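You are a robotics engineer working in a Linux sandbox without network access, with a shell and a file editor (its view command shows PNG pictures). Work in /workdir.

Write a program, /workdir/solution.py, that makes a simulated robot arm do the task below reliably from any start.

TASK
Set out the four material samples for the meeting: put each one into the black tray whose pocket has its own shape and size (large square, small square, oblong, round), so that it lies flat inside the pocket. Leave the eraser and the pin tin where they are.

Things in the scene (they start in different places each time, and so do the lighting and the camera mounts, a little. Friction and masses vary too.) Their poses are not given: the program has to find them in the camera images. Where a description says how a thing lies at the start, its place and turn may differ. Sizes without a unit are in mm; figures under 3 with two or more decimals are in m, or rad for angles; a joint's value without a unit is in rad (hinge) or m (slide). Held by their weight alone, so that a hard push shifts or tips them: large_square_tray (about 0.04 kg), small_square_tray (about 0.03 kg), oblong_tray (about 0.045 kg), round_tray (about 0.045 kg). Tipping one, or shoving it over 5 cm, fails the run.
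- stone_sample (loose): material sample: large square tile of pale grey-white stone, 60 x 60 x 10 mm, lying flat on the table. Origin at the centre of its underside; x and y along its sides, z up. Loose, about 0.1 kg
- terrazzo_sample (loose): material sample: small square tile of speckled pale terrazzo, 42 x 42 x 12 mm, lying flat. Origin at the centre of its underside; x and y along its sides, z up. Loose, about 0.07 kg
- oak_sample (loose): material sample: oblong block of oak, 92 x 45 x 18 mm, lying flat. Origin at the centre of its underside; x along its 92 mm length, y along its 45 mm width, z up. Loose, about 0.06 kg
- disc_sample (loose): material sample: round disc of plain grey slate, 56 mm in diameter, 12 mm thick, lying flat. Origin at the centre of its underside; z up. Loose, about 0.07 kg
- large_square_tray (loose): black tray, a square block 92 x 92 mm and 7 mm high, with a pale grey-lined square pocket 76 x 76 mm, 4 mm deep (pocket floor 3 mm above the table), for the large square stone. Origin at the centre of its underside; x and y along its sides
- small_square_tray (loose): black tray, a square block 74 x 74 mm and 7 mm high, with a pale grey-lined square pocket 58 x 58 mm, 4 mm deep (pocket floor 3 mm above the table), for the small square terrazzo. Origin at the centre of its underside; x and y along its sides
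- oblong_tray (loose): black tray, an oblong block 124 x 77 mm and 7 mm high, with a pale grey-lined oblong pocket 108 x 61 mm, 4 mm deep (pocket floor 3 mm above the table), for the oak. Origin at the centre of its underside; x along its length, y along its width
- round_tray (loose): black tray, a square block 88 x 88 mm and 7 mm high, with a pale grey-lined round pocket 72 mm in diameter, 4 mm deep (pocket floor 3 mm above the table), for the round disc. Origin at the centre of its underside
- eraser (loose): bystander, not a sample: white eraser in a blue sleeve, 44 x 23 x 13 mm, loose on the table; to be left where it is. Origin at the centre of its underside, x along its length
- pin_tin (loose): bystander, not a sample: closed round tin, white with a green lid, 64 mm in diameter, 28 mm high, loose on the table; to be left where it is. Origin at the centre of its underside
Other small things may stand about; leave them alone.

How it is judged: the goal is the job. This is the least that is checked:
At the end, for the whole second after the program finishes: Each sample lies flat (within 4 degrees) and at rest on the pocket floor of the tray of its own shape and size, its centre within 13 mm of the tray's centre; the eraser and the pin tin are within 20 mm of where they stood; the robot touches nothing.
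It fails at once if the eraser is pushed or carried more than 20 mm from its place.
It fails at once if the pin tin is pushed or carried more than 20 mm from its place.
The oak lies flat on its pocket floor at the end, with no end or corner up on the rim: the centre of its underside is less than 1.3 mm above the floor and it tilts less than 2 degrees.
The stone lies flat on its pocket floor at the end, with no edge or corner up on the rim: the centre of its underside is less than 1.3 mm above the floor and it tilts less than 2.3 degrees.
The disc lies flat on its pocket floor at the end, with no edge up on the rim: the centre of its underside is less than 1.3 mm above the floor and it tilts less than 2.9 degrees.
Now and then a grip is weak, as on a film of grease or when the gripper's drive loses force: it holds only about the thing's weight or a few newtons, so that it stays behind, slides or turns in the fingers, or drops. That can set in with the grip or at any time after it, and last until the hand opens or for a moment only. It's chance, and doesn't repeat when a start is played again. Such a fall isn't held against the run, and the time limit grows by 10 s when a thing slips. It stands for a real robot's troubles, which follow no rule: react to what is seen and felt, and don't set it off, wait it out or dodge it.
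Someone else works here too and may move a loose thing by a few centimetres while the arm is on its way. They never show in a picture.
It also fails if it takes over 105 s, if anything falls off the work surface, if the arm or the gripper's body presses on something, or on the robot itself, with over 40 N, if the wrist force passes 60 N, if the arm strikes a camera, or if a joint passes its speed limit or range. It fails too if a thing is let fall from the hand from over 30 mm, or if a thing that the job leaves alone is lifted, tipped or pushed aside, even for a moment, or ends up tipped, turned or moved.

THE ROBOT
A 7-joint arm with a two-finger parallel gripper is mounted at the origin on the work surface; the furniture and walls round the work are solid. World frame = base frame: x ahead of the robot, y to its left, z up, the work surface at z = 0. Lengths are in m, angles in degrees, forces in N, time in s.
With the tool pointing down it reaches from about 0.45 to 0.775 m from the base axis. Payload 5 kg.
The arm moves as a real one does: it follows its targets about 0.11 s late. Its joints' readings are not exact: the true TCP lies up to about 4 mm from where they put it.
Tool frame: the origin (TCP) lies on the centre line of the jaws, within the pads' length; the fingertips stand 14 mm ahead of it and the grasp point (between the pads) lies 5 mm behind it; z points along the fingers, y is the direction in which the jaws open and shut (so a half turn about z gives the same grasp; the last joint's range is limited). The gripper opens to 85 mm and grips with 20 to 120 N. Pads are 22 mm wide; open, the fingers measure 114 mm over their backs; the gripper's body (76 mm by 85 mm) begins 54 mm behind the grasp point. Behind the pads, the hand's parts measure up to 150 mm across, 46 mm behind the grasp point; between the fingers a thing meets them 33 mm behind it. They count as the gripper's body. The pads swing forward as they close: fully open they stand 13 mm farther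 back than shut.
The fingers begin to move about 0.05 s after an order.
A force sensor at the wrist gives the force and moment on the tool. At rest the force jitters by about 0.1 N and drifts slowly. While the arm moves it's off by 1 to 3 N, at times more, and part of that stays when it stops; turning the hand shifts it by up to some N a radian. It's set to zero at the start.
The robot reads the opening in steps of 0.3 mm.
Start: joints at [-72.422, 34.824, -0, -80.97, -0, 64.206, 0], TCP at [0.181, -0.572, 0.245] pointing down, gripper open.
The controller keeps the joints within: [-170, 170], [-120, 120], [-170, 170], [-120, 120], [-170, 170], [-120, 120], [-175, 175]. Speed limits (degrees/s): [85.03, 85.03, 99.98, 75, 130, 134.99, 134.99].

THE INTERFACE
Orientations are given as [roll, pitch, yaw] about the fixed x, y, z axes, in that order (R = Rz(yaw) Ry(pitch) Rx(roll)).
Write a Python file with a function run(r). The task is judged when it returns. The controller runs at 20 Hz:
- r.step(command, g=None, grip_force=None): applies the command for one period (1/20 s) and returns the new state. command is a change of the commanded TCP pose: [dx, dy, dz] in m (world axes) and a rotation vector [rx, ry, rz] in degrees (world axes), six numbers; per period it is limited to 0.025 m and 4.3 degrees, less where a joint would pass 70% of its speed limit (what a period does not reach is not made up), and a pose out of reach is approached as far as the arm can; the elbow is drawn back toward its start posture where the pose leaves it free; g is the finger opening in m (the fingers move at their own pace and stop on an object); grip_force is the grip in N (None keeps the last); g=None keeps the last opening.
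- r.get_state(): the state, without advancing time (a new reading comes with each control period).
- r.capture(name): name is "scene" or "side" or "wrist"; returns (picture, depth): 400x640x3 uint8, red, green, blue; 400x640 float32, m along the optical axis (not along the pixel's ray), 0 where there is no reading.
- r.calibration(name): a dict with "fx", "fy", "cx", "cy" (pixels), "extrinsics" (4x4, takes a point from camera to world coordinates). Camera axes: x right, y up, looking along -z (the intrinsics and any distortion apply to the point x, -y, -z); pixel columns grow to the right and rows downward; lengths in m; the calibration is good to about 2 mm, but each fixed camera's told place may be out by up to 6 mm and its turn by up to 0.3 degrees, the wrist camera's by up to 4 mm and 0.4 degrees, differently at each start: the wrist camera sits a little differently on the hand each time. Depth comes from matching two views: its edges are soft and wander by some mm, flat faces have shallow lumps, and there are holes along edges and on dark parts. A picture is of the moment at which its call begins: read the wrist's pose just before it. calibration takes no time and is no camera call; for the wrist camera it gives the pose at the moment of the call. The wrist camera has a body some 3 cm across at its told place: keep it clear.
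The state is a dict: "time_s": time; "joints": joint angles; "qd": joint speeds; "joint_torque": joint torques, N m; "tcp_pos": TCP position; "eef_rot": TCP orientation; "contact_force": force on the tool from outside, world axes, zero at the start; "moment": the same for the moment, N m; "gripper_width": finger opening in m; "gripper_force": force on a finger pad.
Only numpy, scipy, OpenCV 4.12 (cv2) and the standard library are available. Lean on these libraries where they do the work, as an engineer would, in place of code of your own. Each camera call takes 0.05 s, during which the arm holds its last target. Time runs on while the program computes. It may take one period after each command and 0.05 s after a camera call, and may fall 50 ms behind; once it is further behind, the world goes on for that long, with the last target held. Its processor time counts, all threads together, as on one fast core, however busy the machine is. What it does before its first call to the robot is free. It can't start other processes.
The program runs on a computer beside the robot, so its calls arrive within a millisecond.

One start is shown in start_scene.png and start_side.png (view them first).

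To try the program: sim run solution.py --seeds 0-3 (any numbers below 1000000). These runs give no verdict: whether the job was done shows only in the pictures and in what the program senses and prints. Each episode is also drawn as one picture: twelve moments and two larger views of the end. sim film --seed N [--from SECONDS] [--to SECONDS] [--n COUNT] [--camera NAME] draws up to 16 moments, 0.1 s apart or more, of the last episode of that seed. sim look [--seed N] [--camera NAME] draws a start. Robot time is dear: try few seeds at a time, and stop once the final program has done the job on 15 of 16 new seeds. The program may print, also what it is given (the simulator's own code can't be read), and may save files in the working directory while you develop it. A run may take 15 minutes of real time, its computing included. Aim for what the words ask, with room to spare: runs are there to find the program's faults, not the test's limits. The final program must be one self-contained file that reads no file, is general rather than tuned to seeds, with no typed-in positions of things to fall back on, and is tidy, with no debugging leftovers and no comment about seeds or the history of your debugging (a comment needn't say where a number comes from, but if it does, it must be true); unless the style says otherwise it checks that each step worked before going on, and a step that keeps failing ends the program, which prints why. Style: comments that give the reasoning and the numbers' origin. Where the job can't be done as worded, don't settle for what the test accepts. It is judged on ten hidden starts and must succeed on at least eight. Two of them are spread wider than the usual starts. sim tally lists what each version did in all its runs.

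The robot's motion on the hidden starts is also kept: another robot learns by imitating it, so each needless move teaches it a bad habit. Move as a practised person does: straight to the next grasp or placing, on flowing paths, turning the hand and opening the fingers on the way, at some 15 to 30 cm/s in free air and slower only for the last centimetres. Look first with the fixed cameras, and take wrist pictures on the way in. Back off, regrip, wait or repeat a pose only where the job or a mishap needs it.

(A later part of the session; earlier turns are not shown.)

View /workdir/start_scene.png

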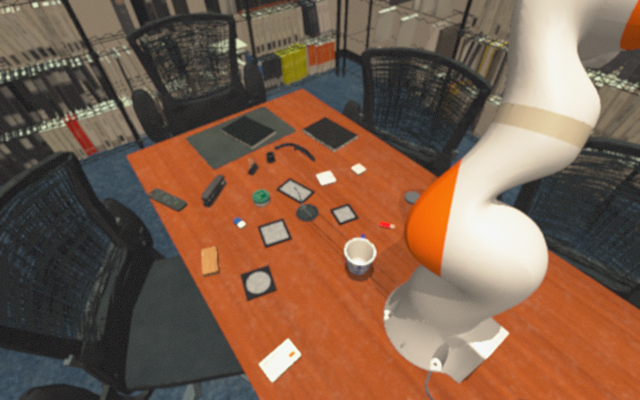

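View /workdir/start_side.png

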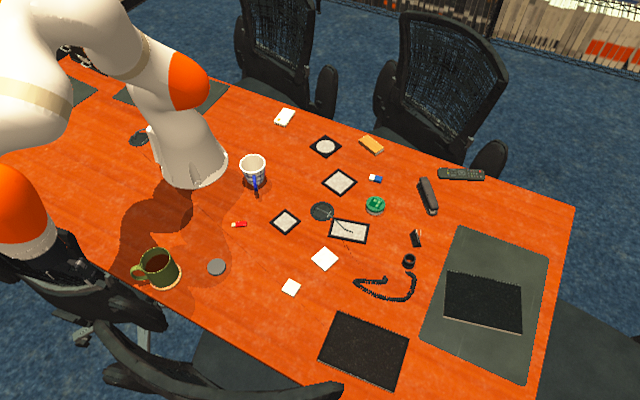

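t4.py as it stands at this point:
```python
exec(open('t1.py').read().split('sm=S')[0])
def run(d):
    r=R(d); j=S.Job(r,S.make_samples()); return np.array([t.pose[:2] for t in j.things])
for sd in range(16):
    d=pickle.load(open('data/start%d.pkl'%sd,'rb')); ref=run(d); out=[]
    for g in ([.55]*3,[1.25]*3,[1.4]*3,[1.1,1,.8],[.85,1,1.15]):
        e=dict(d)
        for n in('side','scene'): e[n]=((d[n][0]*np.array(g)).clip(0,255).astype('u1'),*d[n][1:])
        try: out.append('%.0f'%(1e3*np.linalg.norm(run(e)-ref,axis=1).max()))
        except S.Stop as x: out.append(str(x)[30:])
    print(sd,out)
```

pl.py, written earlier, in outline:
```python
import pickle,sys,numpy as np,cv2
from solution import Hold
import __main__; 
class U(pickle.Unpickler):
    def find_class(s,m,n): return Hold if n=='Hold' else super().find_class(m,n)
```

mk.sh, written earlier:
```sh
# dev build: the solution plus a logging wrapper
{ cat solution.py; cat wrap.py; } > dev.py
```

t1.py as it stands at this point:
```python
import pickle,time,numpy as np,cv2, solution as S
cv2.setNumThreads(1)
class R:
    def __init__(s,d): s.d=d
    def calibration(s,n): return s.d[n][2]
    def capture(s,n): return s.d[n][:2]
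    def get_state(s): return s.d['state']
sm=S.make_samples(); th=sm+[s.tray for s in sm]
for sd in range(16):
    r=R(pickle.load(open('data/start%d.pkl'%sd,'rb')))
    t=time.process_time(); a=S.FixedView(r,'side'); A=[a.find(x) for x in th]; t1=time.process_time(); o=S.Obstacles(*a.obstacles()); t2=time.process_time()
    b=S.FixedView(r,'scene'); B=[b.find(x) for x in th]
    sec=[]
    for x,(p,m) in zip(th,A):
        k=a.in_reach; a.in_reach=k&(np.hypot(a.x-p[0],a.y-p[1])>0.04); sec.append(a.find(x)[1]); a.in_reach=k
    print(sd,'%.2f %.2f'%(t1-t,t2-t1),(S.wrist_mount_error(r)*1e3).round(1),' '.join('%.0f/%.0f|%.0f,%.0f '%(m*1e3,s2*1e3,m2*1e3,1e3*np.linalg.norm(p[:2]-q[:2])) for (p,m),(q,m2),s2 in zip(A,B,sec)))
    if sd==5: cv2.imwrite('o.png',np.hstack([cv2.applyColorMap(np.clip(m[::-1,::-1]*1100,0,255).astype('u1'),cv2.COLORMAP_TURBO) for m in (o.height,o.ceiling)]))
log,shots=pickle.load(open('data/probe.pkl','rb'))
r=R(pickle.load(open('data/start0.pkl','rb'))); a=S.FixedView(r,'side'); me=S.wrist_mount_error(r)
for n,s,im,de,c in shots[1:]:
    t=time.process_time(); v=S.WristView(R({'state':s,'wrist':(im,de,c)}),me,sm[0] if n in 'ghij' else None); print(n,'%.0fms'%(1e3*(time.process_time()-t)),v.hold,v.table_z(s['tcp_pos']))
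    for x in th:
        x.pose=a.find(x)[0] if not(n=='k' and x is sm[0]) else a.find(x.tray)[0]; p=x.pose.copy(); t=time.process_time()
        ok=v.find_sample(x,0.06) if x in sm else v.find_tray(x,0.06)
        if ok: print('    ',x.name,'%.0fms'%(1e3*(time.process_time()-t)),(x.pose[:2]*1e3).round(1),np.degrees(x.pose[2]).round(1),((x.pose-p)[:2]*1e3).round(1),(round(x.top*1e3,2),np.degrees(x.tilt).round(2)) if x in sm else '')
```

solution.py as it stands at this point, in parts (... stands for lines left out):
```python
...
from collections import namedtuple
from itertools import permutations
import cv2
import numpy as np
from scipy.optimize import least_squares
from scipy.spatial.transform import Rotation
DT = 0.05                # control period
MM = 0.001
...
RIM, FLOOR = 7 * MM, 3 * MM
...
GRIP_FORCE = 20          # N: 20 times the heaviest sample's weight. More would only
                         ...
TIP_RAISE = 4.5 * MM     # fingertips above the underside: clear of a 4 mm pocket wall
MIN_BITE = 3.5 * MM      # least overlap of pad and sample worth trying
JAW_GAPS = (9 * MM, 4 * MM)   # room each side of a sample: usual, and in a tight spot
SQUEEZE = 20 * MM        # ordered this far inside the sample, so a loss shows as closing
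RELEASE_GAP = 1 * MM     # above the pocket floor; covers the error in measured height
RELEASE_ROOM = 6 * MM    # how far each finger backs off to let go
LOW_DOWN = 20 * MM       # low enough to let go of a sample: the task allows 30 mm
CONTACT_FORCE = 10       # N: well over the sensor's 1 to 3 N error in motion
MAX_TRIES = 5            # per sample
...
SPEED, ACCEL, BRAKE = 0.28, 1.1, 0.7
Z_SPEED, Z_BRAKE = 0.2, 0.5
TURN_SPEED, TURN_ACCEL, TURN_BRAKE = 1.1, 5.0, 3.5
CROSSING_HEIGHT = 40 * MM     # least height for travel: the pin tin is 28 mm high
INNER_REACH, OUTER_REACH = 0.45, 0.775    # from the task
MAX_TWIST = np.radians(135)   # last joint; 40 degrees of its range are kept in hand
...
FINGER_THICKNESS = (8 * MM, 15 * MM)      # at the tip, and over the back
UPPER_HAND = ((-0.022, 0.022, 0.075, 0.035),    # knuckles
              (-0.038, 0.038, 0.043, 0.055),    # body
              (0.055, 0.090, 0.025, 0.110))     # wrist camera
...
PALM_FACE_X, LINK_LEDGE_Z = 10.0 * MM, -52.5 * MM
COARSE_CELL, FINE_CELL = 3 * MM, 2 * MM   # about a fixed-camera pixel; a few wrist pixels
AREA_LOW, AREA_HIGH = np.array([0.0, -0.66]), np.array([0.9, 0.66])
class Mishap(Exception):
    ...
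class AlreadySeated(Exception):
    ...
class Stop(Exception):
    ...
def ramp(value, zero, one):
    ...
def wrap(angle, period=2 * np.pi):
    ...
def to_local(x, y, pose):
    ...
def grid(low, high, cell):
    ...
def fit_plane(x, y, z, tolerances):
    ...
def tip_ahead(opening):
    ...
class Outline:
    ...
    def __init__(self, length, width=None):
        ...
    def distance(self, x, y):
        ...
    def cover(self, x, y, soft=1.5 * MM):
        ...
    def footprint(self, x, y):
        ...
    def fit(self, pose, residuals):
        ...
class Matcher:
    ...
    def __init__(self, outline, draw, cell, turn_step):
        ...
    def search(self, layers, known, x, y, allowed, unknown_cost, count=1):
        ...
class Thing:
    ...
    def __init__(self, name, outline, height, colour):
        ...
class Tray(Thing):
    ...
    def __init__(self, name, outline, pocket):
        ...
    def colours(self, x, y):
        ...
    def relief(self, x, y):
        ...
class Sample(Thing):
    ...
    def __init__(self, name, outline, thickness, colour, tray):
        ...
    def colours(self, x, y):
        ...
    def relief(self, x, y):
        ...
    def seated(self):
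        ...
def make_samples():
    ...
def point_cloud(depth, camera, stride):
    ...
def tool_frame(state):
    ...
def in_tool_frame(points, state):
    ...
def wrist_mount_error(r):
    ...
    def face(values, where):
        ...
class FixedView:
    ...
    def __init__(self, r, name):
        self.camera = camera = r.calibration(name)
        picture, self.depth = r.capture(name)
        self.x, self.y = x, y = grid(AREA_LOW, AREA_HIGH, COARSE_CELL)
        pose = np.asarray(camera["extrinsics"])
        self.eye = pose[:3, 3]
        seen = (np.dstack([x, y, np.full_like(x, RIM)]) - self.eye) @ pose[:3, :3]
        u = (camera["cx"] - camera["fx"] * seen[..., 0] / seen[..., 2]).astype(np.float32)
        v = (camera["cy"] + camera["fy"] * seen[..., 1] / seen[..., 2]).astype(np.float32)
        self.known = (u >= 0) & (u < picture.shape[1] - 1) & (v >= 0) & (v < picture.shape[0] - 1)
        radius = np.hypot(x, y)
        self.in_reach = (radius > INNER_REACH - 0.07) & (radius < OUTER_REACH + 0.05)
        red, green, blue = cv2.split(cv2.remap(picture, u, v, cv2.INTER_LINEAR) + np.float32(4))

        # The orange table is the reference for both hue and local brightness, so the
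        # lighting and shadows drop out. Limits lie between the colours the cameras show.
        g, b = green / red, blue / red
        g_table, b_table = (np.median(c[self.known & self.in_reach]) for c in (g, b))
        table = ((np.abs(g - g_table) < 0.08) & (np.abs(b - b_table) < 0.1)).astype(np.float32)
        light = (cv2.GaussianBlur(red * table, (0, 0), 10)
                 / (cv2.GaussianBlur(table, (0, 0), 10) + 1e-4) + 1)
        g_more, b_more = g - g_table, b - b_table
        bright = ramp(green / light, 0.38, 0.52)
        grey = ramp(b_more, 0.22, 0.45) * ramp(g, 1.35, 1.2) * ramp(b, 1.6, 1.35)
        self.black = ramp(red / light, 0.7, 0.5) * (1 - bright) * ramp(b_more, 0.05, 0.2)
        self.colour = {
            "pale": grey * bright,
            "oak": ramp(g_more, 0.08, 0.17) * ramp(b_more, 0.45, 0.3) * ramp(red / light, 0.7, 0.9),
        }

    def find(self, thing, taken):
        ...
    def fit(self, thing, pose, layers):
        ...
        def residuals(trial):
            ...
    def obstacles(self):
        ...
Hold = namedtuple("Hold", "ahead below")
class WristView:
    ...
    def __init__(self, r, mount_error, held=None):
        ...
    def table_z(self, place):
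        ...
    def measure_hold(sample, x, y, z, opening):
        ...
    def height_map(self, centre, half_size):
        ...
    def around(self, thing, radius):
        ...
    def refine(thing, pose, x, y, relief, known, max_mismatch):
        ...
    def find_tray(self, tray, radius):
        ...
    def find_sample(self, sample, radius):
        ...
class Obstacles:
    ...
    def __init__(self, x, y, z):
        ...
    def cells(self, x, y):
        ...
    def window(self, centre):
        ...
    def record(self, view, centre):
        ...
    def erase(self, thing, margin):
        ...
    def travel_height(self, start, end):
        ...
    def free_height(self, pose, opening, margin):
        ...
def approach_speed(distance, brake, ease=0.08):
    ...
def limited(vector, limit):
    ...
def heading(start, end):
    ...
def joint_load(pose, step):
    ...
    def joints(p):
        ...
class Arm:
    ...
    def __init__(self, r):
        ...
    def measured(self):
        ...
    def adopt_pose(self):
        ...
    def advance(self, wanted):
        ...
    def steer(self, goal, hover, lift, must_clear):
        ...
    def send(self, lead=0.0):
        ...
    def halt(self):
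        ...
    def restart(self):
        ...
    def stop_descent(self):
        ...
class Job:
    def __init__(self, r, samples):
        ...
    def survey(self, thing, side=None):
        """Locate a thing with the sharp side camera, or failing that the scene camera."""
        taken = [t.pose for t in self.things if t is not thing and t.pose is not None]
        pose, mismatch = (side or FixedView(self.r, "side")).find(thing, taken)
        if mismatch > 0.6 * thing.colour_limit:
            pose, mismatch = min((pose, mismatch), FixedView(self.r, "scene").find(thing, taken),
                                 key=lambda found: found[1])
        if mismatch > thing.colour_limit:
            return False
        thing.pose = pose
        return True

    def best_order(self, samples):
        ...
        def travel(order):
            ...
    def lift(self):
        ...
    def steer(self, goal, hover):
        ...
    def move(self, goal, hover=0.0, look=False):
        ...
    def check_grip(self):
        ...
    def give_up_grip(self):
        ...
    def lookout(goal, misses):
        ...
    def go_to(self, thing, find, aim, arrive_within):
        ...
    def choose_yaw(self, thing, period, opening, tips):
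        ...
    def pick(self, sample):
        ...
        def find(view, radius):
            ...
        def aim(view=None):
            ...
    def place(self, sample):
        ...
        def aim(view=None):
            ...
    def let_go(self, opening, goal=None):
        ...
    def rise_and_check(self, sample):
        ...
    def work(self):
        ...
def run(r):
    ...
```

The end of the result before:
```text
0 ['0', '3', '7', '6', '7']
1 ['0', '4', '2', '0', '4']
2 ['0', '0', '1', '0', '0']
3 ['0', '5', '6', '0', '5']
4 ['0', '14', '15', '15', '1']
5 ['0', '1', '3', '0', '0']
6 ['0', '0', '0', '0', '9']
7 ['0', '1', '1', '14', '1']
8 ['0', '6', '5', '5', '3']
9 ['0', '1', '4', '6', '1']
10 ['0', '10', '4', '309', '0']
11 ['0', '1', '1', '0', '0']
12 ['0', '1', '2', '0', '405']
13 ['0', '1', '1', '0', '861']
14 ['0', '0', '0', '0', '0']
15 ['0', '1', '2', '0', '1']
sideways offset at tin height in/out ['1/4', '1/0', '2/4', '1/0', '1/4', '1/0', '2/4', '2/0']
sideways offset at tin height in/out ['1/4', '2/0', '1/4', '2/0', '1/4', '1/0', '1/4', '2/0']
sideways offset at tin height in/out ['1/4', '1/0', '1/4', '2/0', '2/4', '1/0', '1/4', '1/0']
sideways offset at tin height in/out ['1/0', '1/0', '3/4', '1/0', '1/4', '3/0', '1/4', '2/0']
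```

```bash
cd /workdir; cat > t5.py <<'E'
exec(open('t1.py').read().split('sm=S')[0])
t=[]
for sd,g in ((10,[1.1,1,.8]),(12,[.85,1,1.15]),(13,[.85,1,1.15])):
    d=pickle.load(open('data/start%d.pkl'%sd,'rb')); im=(d['side'][0]*np.array(g)).clip(0,255).astype('u1'); d['side']=(im,*d['side'][1:])
    v=S.FixedView(R(d),'side'); t.append(np.hstack([im[...,::-1],cv2.resize((np.dstack([v.colour['pale'],v.colour['oak'],v.black])[::-1,::-1]*255).astype('u1'),(587,400))]))
cv2.imwrite('o.png',np.vstack(t))
E
python3 t5.py
```

View /workdir/o.png

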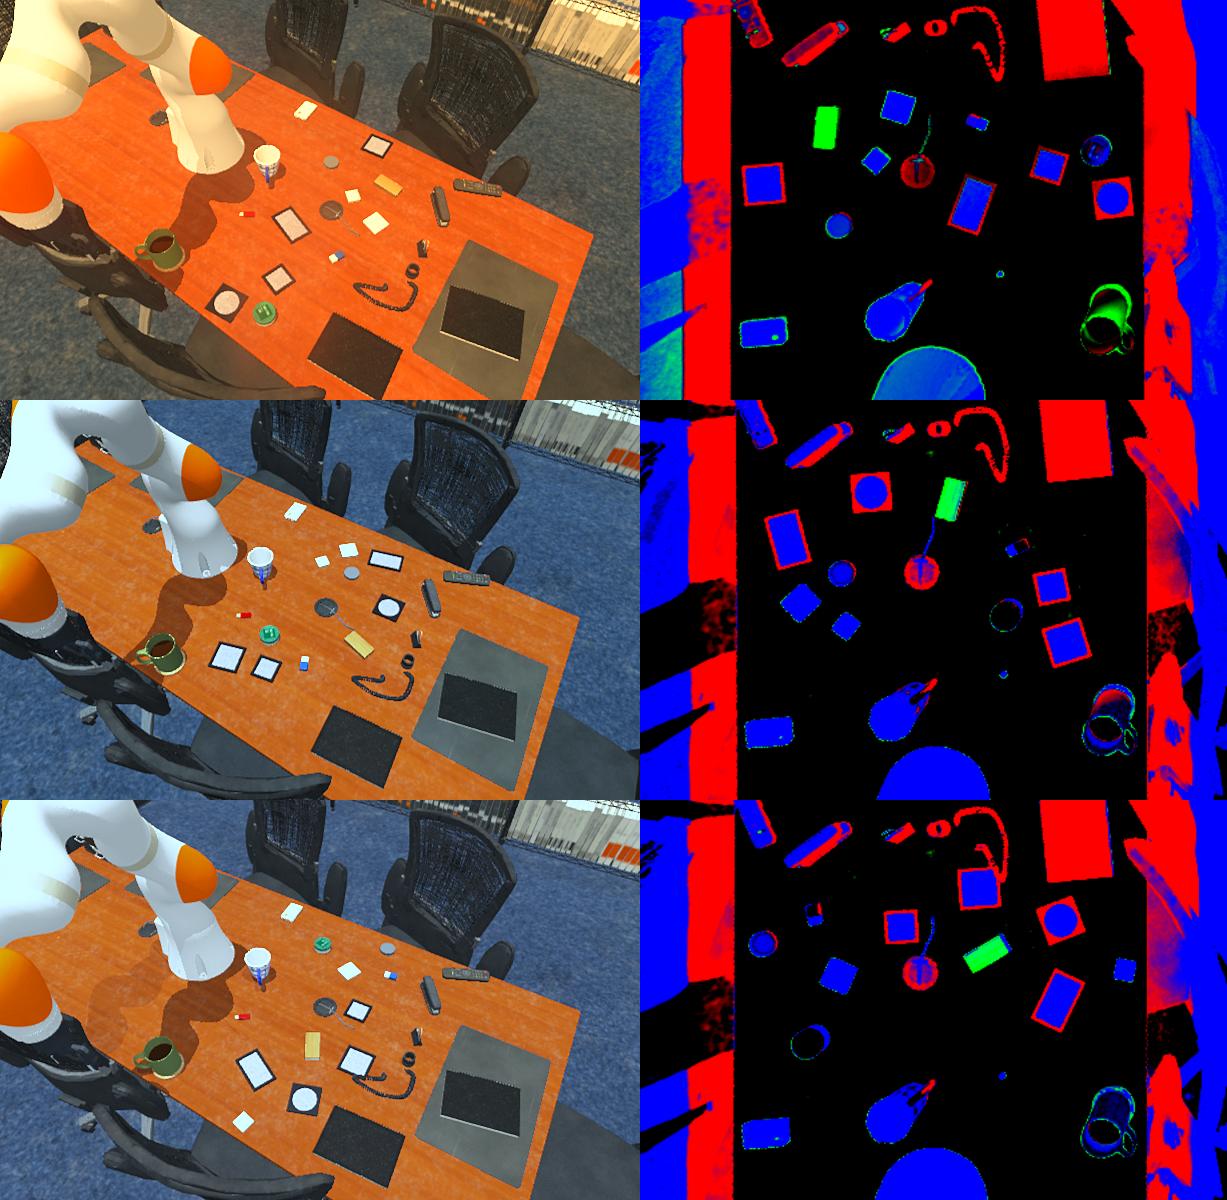

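```bash
cd /workdir; cat > e1.py <<'E'
exec(open('ed.py').read())
rep('''        grey = ramp(b_more, 0.22, 0.45) * ramp(g, 1.35, 1.2) * ramp(b, 1.6, 1.35)
''','''        # Grey: far bluer than the table, yet not the tin's green or the eraser's blue.
        grey = ramp(b_more, 0.2, 0.38) * ramp(g / np.sqrt(b), 1.35, 1.2) * ramp(b, 2.1, 1.7)
''')
rep('ramp(b_more, 0.45, 0.3)','ramp(b_more, 0.4, 0.28)')
rep('''        if mismatch > 0.6 * thing.colour_limit:
            pose, mismatch = min((pose, mismatch), FixedView(self.r, "scene").find(thing, taken),
                                 key=lambda found: found[1])
''','''        if mismatch > thing.colour_limit:
            pose, mismatch = FixedView(self.r, "scene").find(thing, taken)
''')
open('solution.py','w').write(s)
E
python3 e1.py; python3 t4.py; sed -i 's/find(x)/find(x,[])/g' t1.py; python3 t1.py | head -16 | cut -c30-; sh mk.sh; sim run dev.py --seeds 100-107 | grep -v ' off \|picture'
```

```text
0 ['0', '1', '1', '2', '0']
1 ['0', '4', '4', '4', '0']
2 ['0', '0', '5', '0', '0']
3 ['0', '5', '6', '0', '5']
4 ['14', '2', '1', '0', '14']
5 ['0', '1', '1', '0', '0']
6 ['0', '0', '1', '0', '0']
7 ['0', '1', '1', '14', '1']
8 ['0', '2', '8', '0', '2']
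9 ['0', '4', '3', '0', '1']
10 ['0', '2', '1', '2', '4']
11 ['0', '1', '1', '0', '0']
12 ['0', '1', '3', '0', '1']
13 ['0', '0', '1', '1', '1']
14 ['1', '1', '1', '0', '1']
15 ['0', '1', '3', '0', '1']
10/14|16,6  10/29|16,358  9/11|21,3  9/33|12,6  16/86|60,6  16/50|77,8  16/118|44,4  14/99|48,5 
14/17|24,5  12/18|14,4  13/13|16,7  12/29|10,4  16/89|48,10  19/61|48,11  16/120|61,13  17/77|28,8 
11/15|17,412  11/15|16,445  5/5|6,12  8/28|9,13  15/84|80,681  19/72|62,18  22/118|52,17  16/80|23,12 
9/16|21,4  10/20|20,3  5/4|3,1  11/28|9,7  20/89|64,6  19/62|61,9  16/123|65,5  19/101|37,11 
3|20,5  11/24|17,4  5/6|8,15  10/29|13,4  19/86|47,5  21/59|45,5  17/121|60,5  14/103|61,5 
5|20,9  11/21|24,628  12/9|9,13  11/33|12,9  21/84|35,6  18/55|63,6  17/121|60,6  17/106|45,5 
11/13|21,5  13/22|12,390  8/8|21,6  11/25|10,9  23/86|41,2  16/67|80,2  24/122|37,4  15/101|50,1 
11/16|39,608  9/20|12,4  8/9|19,12  11/29|12,1  18/89|84,627  22/48|71,8  40/119|70,9  22/105|47,6 
10/15|39,750  9/22|18,11  27/12|9,5  13/32|13,10  20/83|69,8  21/52|78,8  24/123|42,10  21/106|28,9 
9/15|18,1  14/18|15,7  15/15|17,1  14/39|9,3  19/87|70,9  29/58|45,3  22/118|47,3  17/103|52,6 
 10/15|18,10  11/22|15,10  16/16|13,10  14/30|12,10  21/84|43,8  23/68|74,3  28/117|60,4  14/117|71,2 
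 10/16|36,794  12/24|20,515  5/5|5,11  11/30|9,6  15/81|40,9  15/52|74,12  16/117|39,8  13/95|49,9 
 10/15|17,9  10/24|17,9  11/5|4,9  11/27|10,8  17/91|71,2  19/61|73,596  22/119|37,4  17/107|64,3 
 10/13|21,9  10/18|20,7  5/5|3,4  10/34|9,8  18/80|66,4  20/44|61,3  16/116|60,2  14/102|64,2 
 10/19|22,10  14/19|16,10  7/8|21,10  9/30|10,13  18/88|81,520  19/47|66,14  15/119|69,15  16/78|47,14 
 10/17|15,5  10/16|16,302  9/9|19,6  11/33|11,5  18/85|41,6  22/56|38,5  23/120|46,8  13/79|42,8 
seed 100: ran (22.97 s, 0.38 s of it while the program computed)
  peaks (forces smoothed over 0.04 s; joint_speed as a share of its limit): {'wrist_N': 10.97, 'joint_speed': 0.65}
  printed:
      t=4.0 large square tray re-aim dyaw -0 dz 3.9 open 40
    All four samples lie in their trays.
    log 270668794
seed 101: ran (22.37 s, 0.38 s of it while the program computed)
  peaks (forces smoothed over 0.04 s; joint_speed as a share of its limit): {'wrist_N': 8.03, 'joint_speed': 0.57}
  printed:
    All four samples lie in their trays.
    log 366934020
seed 102: ran (22.92 s, 0.33 s of it while the program computed)
  peaks (forces smoothed over 0.04 s; joint_speed as a share of its limit): {'wrist_N': 10.22, 'joint_speed': 0.66}; upsets: ['stone_sample was moved 26 mm at 5.2 s']
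  printed:
      t=7.3 find_sample stone jumped 31 mm, tcp [0.124 0.071 0.066]
    All four samples lie in their trays.
    log 50713869
seed 103: ran (23.22 s, 0.42 s of it while the program computed)
  peaks (forces smoothed over 0.04 s; joint_speed as a share of its limit): {'wrist_N': 14.28, 'joint_speed': 0.65}; upsets: ['stone_sample was moved 18 mm at 1.0 s']
  printed:
      t=1.6 find_sample stone jumped 27 mm, tcp [-0.029 -0.078  0.12 ]
      t=12.3 find_sample oak jumped 23 mm, tcp [-0.013 -0.132  0.077]
      t=17.7 find_sample disc jumped 18 mm, tcp [-0.028  0.022  0.071]
    All four samples lie in their trays.
    log 642273535
seed 104: ran (26.68 s, 0.33 s of it while the program computed)
  peaks (forces smoothed over 0.04 s; joint_speed as a share of its limit): {'wrist_N': 7.52, 'joint_speed': 0.52}
  printed:
    All four samples lie in their trays.
    log 869326155
seed 105: ran (23.47 s, 0.33 s of it while the program computed)
  peaks (forces smoothed over 0.04 s; joint_speed as a share of its limit): {'wrist_N': 8.03, 'joint_speed': 0.57}; upsets: ['stone_sample was moved 29 mm at 5.2 s']
  printed:
      t=2.6 disc re-aim dyaw 40 dz 1.6 open 74
      t=12.3 find_sample stone jumped 30 mm, tcp [-0.087  0.096  0.075]
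    All four samples lie in their trays.
    log 217742269
seed 106: ran (23.23 s, 0.38 s of it while the program computed)
  peaks (forces smoothed over 0.04 s; joint_speed as a share of its limit): {'wrist_N': 13.07, 'joint_speed': 0.66}
  printed:
    All four samples lie in their trays.
    log 10370958
seed 107: ran (20.84 s, 0.39 s of it while the program computed)
  peaks (forces smoothed over 0.04 s; joint_speed as a share of its limit): {'wrist_N': 11.08, 'joint_speed': 0.65}
  printed:
    All four samples lie in their trays.
    log 979881314
8 run
Traceback (most recent call last):
  File "/workdir/t1.py", line 23, in <module>
    x.pose=a.find(x,[])[0] if not(n=='k' and x is sm[0]) else a.find(x.tray)[0]; p=x.pose.copy(); t=time.process_time()
                                                              ~~~~~~^^^^^^^^
TypeError: FixedView.find() missing 1 required positional argument: 'taken'
```

```bash
cd /workdir; python3 - <<'E'
from pl import *
log,ev=load('270668794')
for e in ev:
    if 1<e[0]<7: print('%.2f'%e[0],*e[1:4],e[4].round(4),e[6] and np.round(e[6],4),np.round(e[7:],4))
for s,c,g in log:
    if 2.3<s['time_s']<4.2: print('%.2f'%s['time_s'],s['tcp_pos'].round(4),'%.4f %.1f'%(s['gripper_width'],s['gripper_force']),s['contact_force'].round(1),g)
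E
python3 pl.py 217742269; sim film --seed 105 --from 2.4 --to 4.2 --n 8 --camera wrist
```

View /workdir/o.png

```text
1.93 find_sample stone False [ 0.4496 -0.2339  0.459 ] None [0.01 0.  ]
2.23 find_sample stone True [ 0.4493 -0.2306  0.4507] None [0.01   0.0012]
2.48 find_sample stone True [ 0.4489 -0.2307  0.4581] None [0.01   0.0013]
2.62 find_sample stone True [ 0.449  -0.2307  0.4545] None [0.01   0.0011]
3.23 pick stone None [ 0.449  -0.2307  0.4545] [0.     0.0144] [0.01   0.0011]
3.98 find_tray large square tray True [ 0.6633 -0.1579 -0.0718] [0.0007 0.0184] [0 0]
4.33 find_tray large square tray True [ 0.6642 -0.1583 -0.0747] [0.0007 0.0185] [0 0]
4.58 find_tray large square tray True [ 0.6639 -0.1582 -0.0792] [0.0008 0.0184] [0 0]
4.78 find_tray large square tray True [ 0.6638 -0.1583 -0.0742] [0.0007 0.0184] [0 0]
5.12 place stone None [ 0.6638 -0.1583 -0.0742] [0.0007 0.0184] [0.01   0.0011]
5.47 find_sample stone True [ 0.6636 -0.1577 -0.0851] None [0.013  0.0018]
5.47 find_tray large square tray True [ 0.6639 -0.158  -0.0742] None [0 0]
5.47 rise_and_check stone None [ 0.6636 -0.1577 -0.0851] [0.0007 0.0184] [0.013  0.0018]
6.62 find_sample disc False [0.4887 0.2065 0.    ] None [0.012 0.   ]
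6.97 find_sample disc True [0.4916 0.2118 0.    ] None [0.012 0.002]
2.33 [ 0.4383 -0.2478  0.069 ] 0.0781 0.0 [-0.6  0.2  0.8] 0.078
2.38 [ 0.4417 -0.2429  0.065 ] 0.0781 0.0 [-0.1  1.5  0.3] 0.078
2.42 [ 0.4443 -0.2388  0.0608] 0.0781 0.0 [-0.2  0.8  1.5] 0.078
2.52 [ 0.4476 -0.2332  0.0521] 0.0781 0.0 [0.3 1.2 2.2] 0.078
2.58 [ 0.4485 -0.2323  0.0466] 0.0781 0.0 [0.7 0.6 2.5] 0.078
2.67 [ 0.4487 -0.2309  0.0331] 0.0781 0.0 [ 0.2  0.7 -0.7] 0.078
2.73 [ 0.4489 -0.2308  0.0287] 0.0781 0.0 [ 0.1 -0.1  0.4] 0.078
2.77 [ 0.4489 -0.2307  0.0245] 0.0781 0.0 [-0.3  0.3 -0.8] 0.078
2.83 [ 0.4489 -0.2307  0.0212] 0.0781 0.0 [ 0.7  0.7 -0.5] 0.078
2.88 [ 0.4489 -0.2307  0.0187] 0.0781 0.0 [ 0.5  0.3 -0.3] 0.062
2.92 [ 0.4489 -0.2306  0.0171] 0.0723 0.0 [-0.   0.1 -0.3] 0.062
2.98 [ 0.4489 -0.2307  0.016 ] 0.0654 0.0 [-0.1  0.2 -0.4] 0.062
3.02 [ 0.449  -0.2307  0.0154] 0.0620 0.0 [ 0. -0.  0.] 0.0605
3.08 [ 0.449  -0.2306  0.0151] 0.0606 0.0 [ 0.   0.1 -0.1] 0.059
3.12 [ 0.449  -0.2307  0.0152] 0.0594 17.7 [-2.1  1.3 10.2] 0.057499999999999996
3.17 [ 0.4489 -0.2306  0.0153] 0.0591 20.8 [-1.2  0.7  3.2] 0.055999999999999994
3.23 [ 0.449  -0.2307  0.0154] 0.0591 21.8 [ 0.1  0.1 -0.8] 0.039999999999999994
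3.27 [ 0.4489 -0.2307  0.0156] 0.0591 21.8 [ 0.2  0.1 -2. ] 0.039999999999999994
3.33 [ 0.4489 -0.2307  0.0168] 0.0591 21.8 [ 0.3  0.5 -3.4] 0.039999999999999994
3.38 [ 0.4488 -0.2306  0.0201] 0.0591 21.8 [ 0.6  0.8 -3.3] 0.039999999999999994
3.42 [ 0.4488 -0.2305  0.0258] 0.0591 21.8 [ 0.1  0.4 -2.4] 0.039999999999999994
3.48 [ 0.4489 -0.2305  0.0335] 0.0591 21.8 [-0.1 -0.1 -1.7] 0.039999999999999994
3.52 [ 0.45   -0.2304  0.0416] 0.0591 21.8 [-0.9 -0.   0.2] 0.039999999999999994
3.58 [ 0.4531 -0.2296  0.0493] 0.0591 21.8 [-1.5 -0.3  0.8] 0.039999999999999994
3.62 [ 0.4586 -0.2279  0.0559] 0.0594 19.0 [-1.8 -1.   1.4] 0.039999999999999994
3.67 [ 0.4665 -0.2255  0.0615] 0.0597 5.4 [-2.5 -1.6  1.5] 0.039999999999999994
3.73 [ 0.477  -0.2222  0.0662] 0.0585 22.0 [-1.6 -0.5  0.4] 0.039999999999999994
3.77 [ 0.4891 -0.2184  0.0701] 0.0585 22.0 [-0.8 -0.3 -0.8] 0.039999999999999994
3.83 [ 0.5019 -0.2142  0.0731] 0.0585 22.0 [-0.2  0.1  0.2] 0.039999999999999994
3.88 [ 0.515  -0.21    0.0755] 0.0585 22.0 [-0.4  1.3  0. ] 0.039999999999999994
3.92 [ 0.5282 -0.2057  0.0772] 0.0585 22.0 [-1.2  1.5 -0.2] 0.039999999999999994
4.03 [ 0.5511 -0.198   0.079 ] 0.0585 22.0 [-0.2  0.3 -0.8] 0.039999999999999994
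4.08 [ 0.5597 -0.1952  0.0795] 0.0585 22.0 [-3.2 -0.4 -1.4] 0.039999999999999994
4.12 [ 0.5716 -0.1913  0.0805] 0.0585 22.0 [-1.2  0.9 -0.9] 0.039999999999999994
4.17 [ 0.5849 -0.1866  0.0815] 0.0585 22.0 [-0.1 -0.5 -0.4] 0.039999999999999994
cmd drift mm [ 0.  -0.   2.8]
picture: /workdir/pics/part_0_105.png
```

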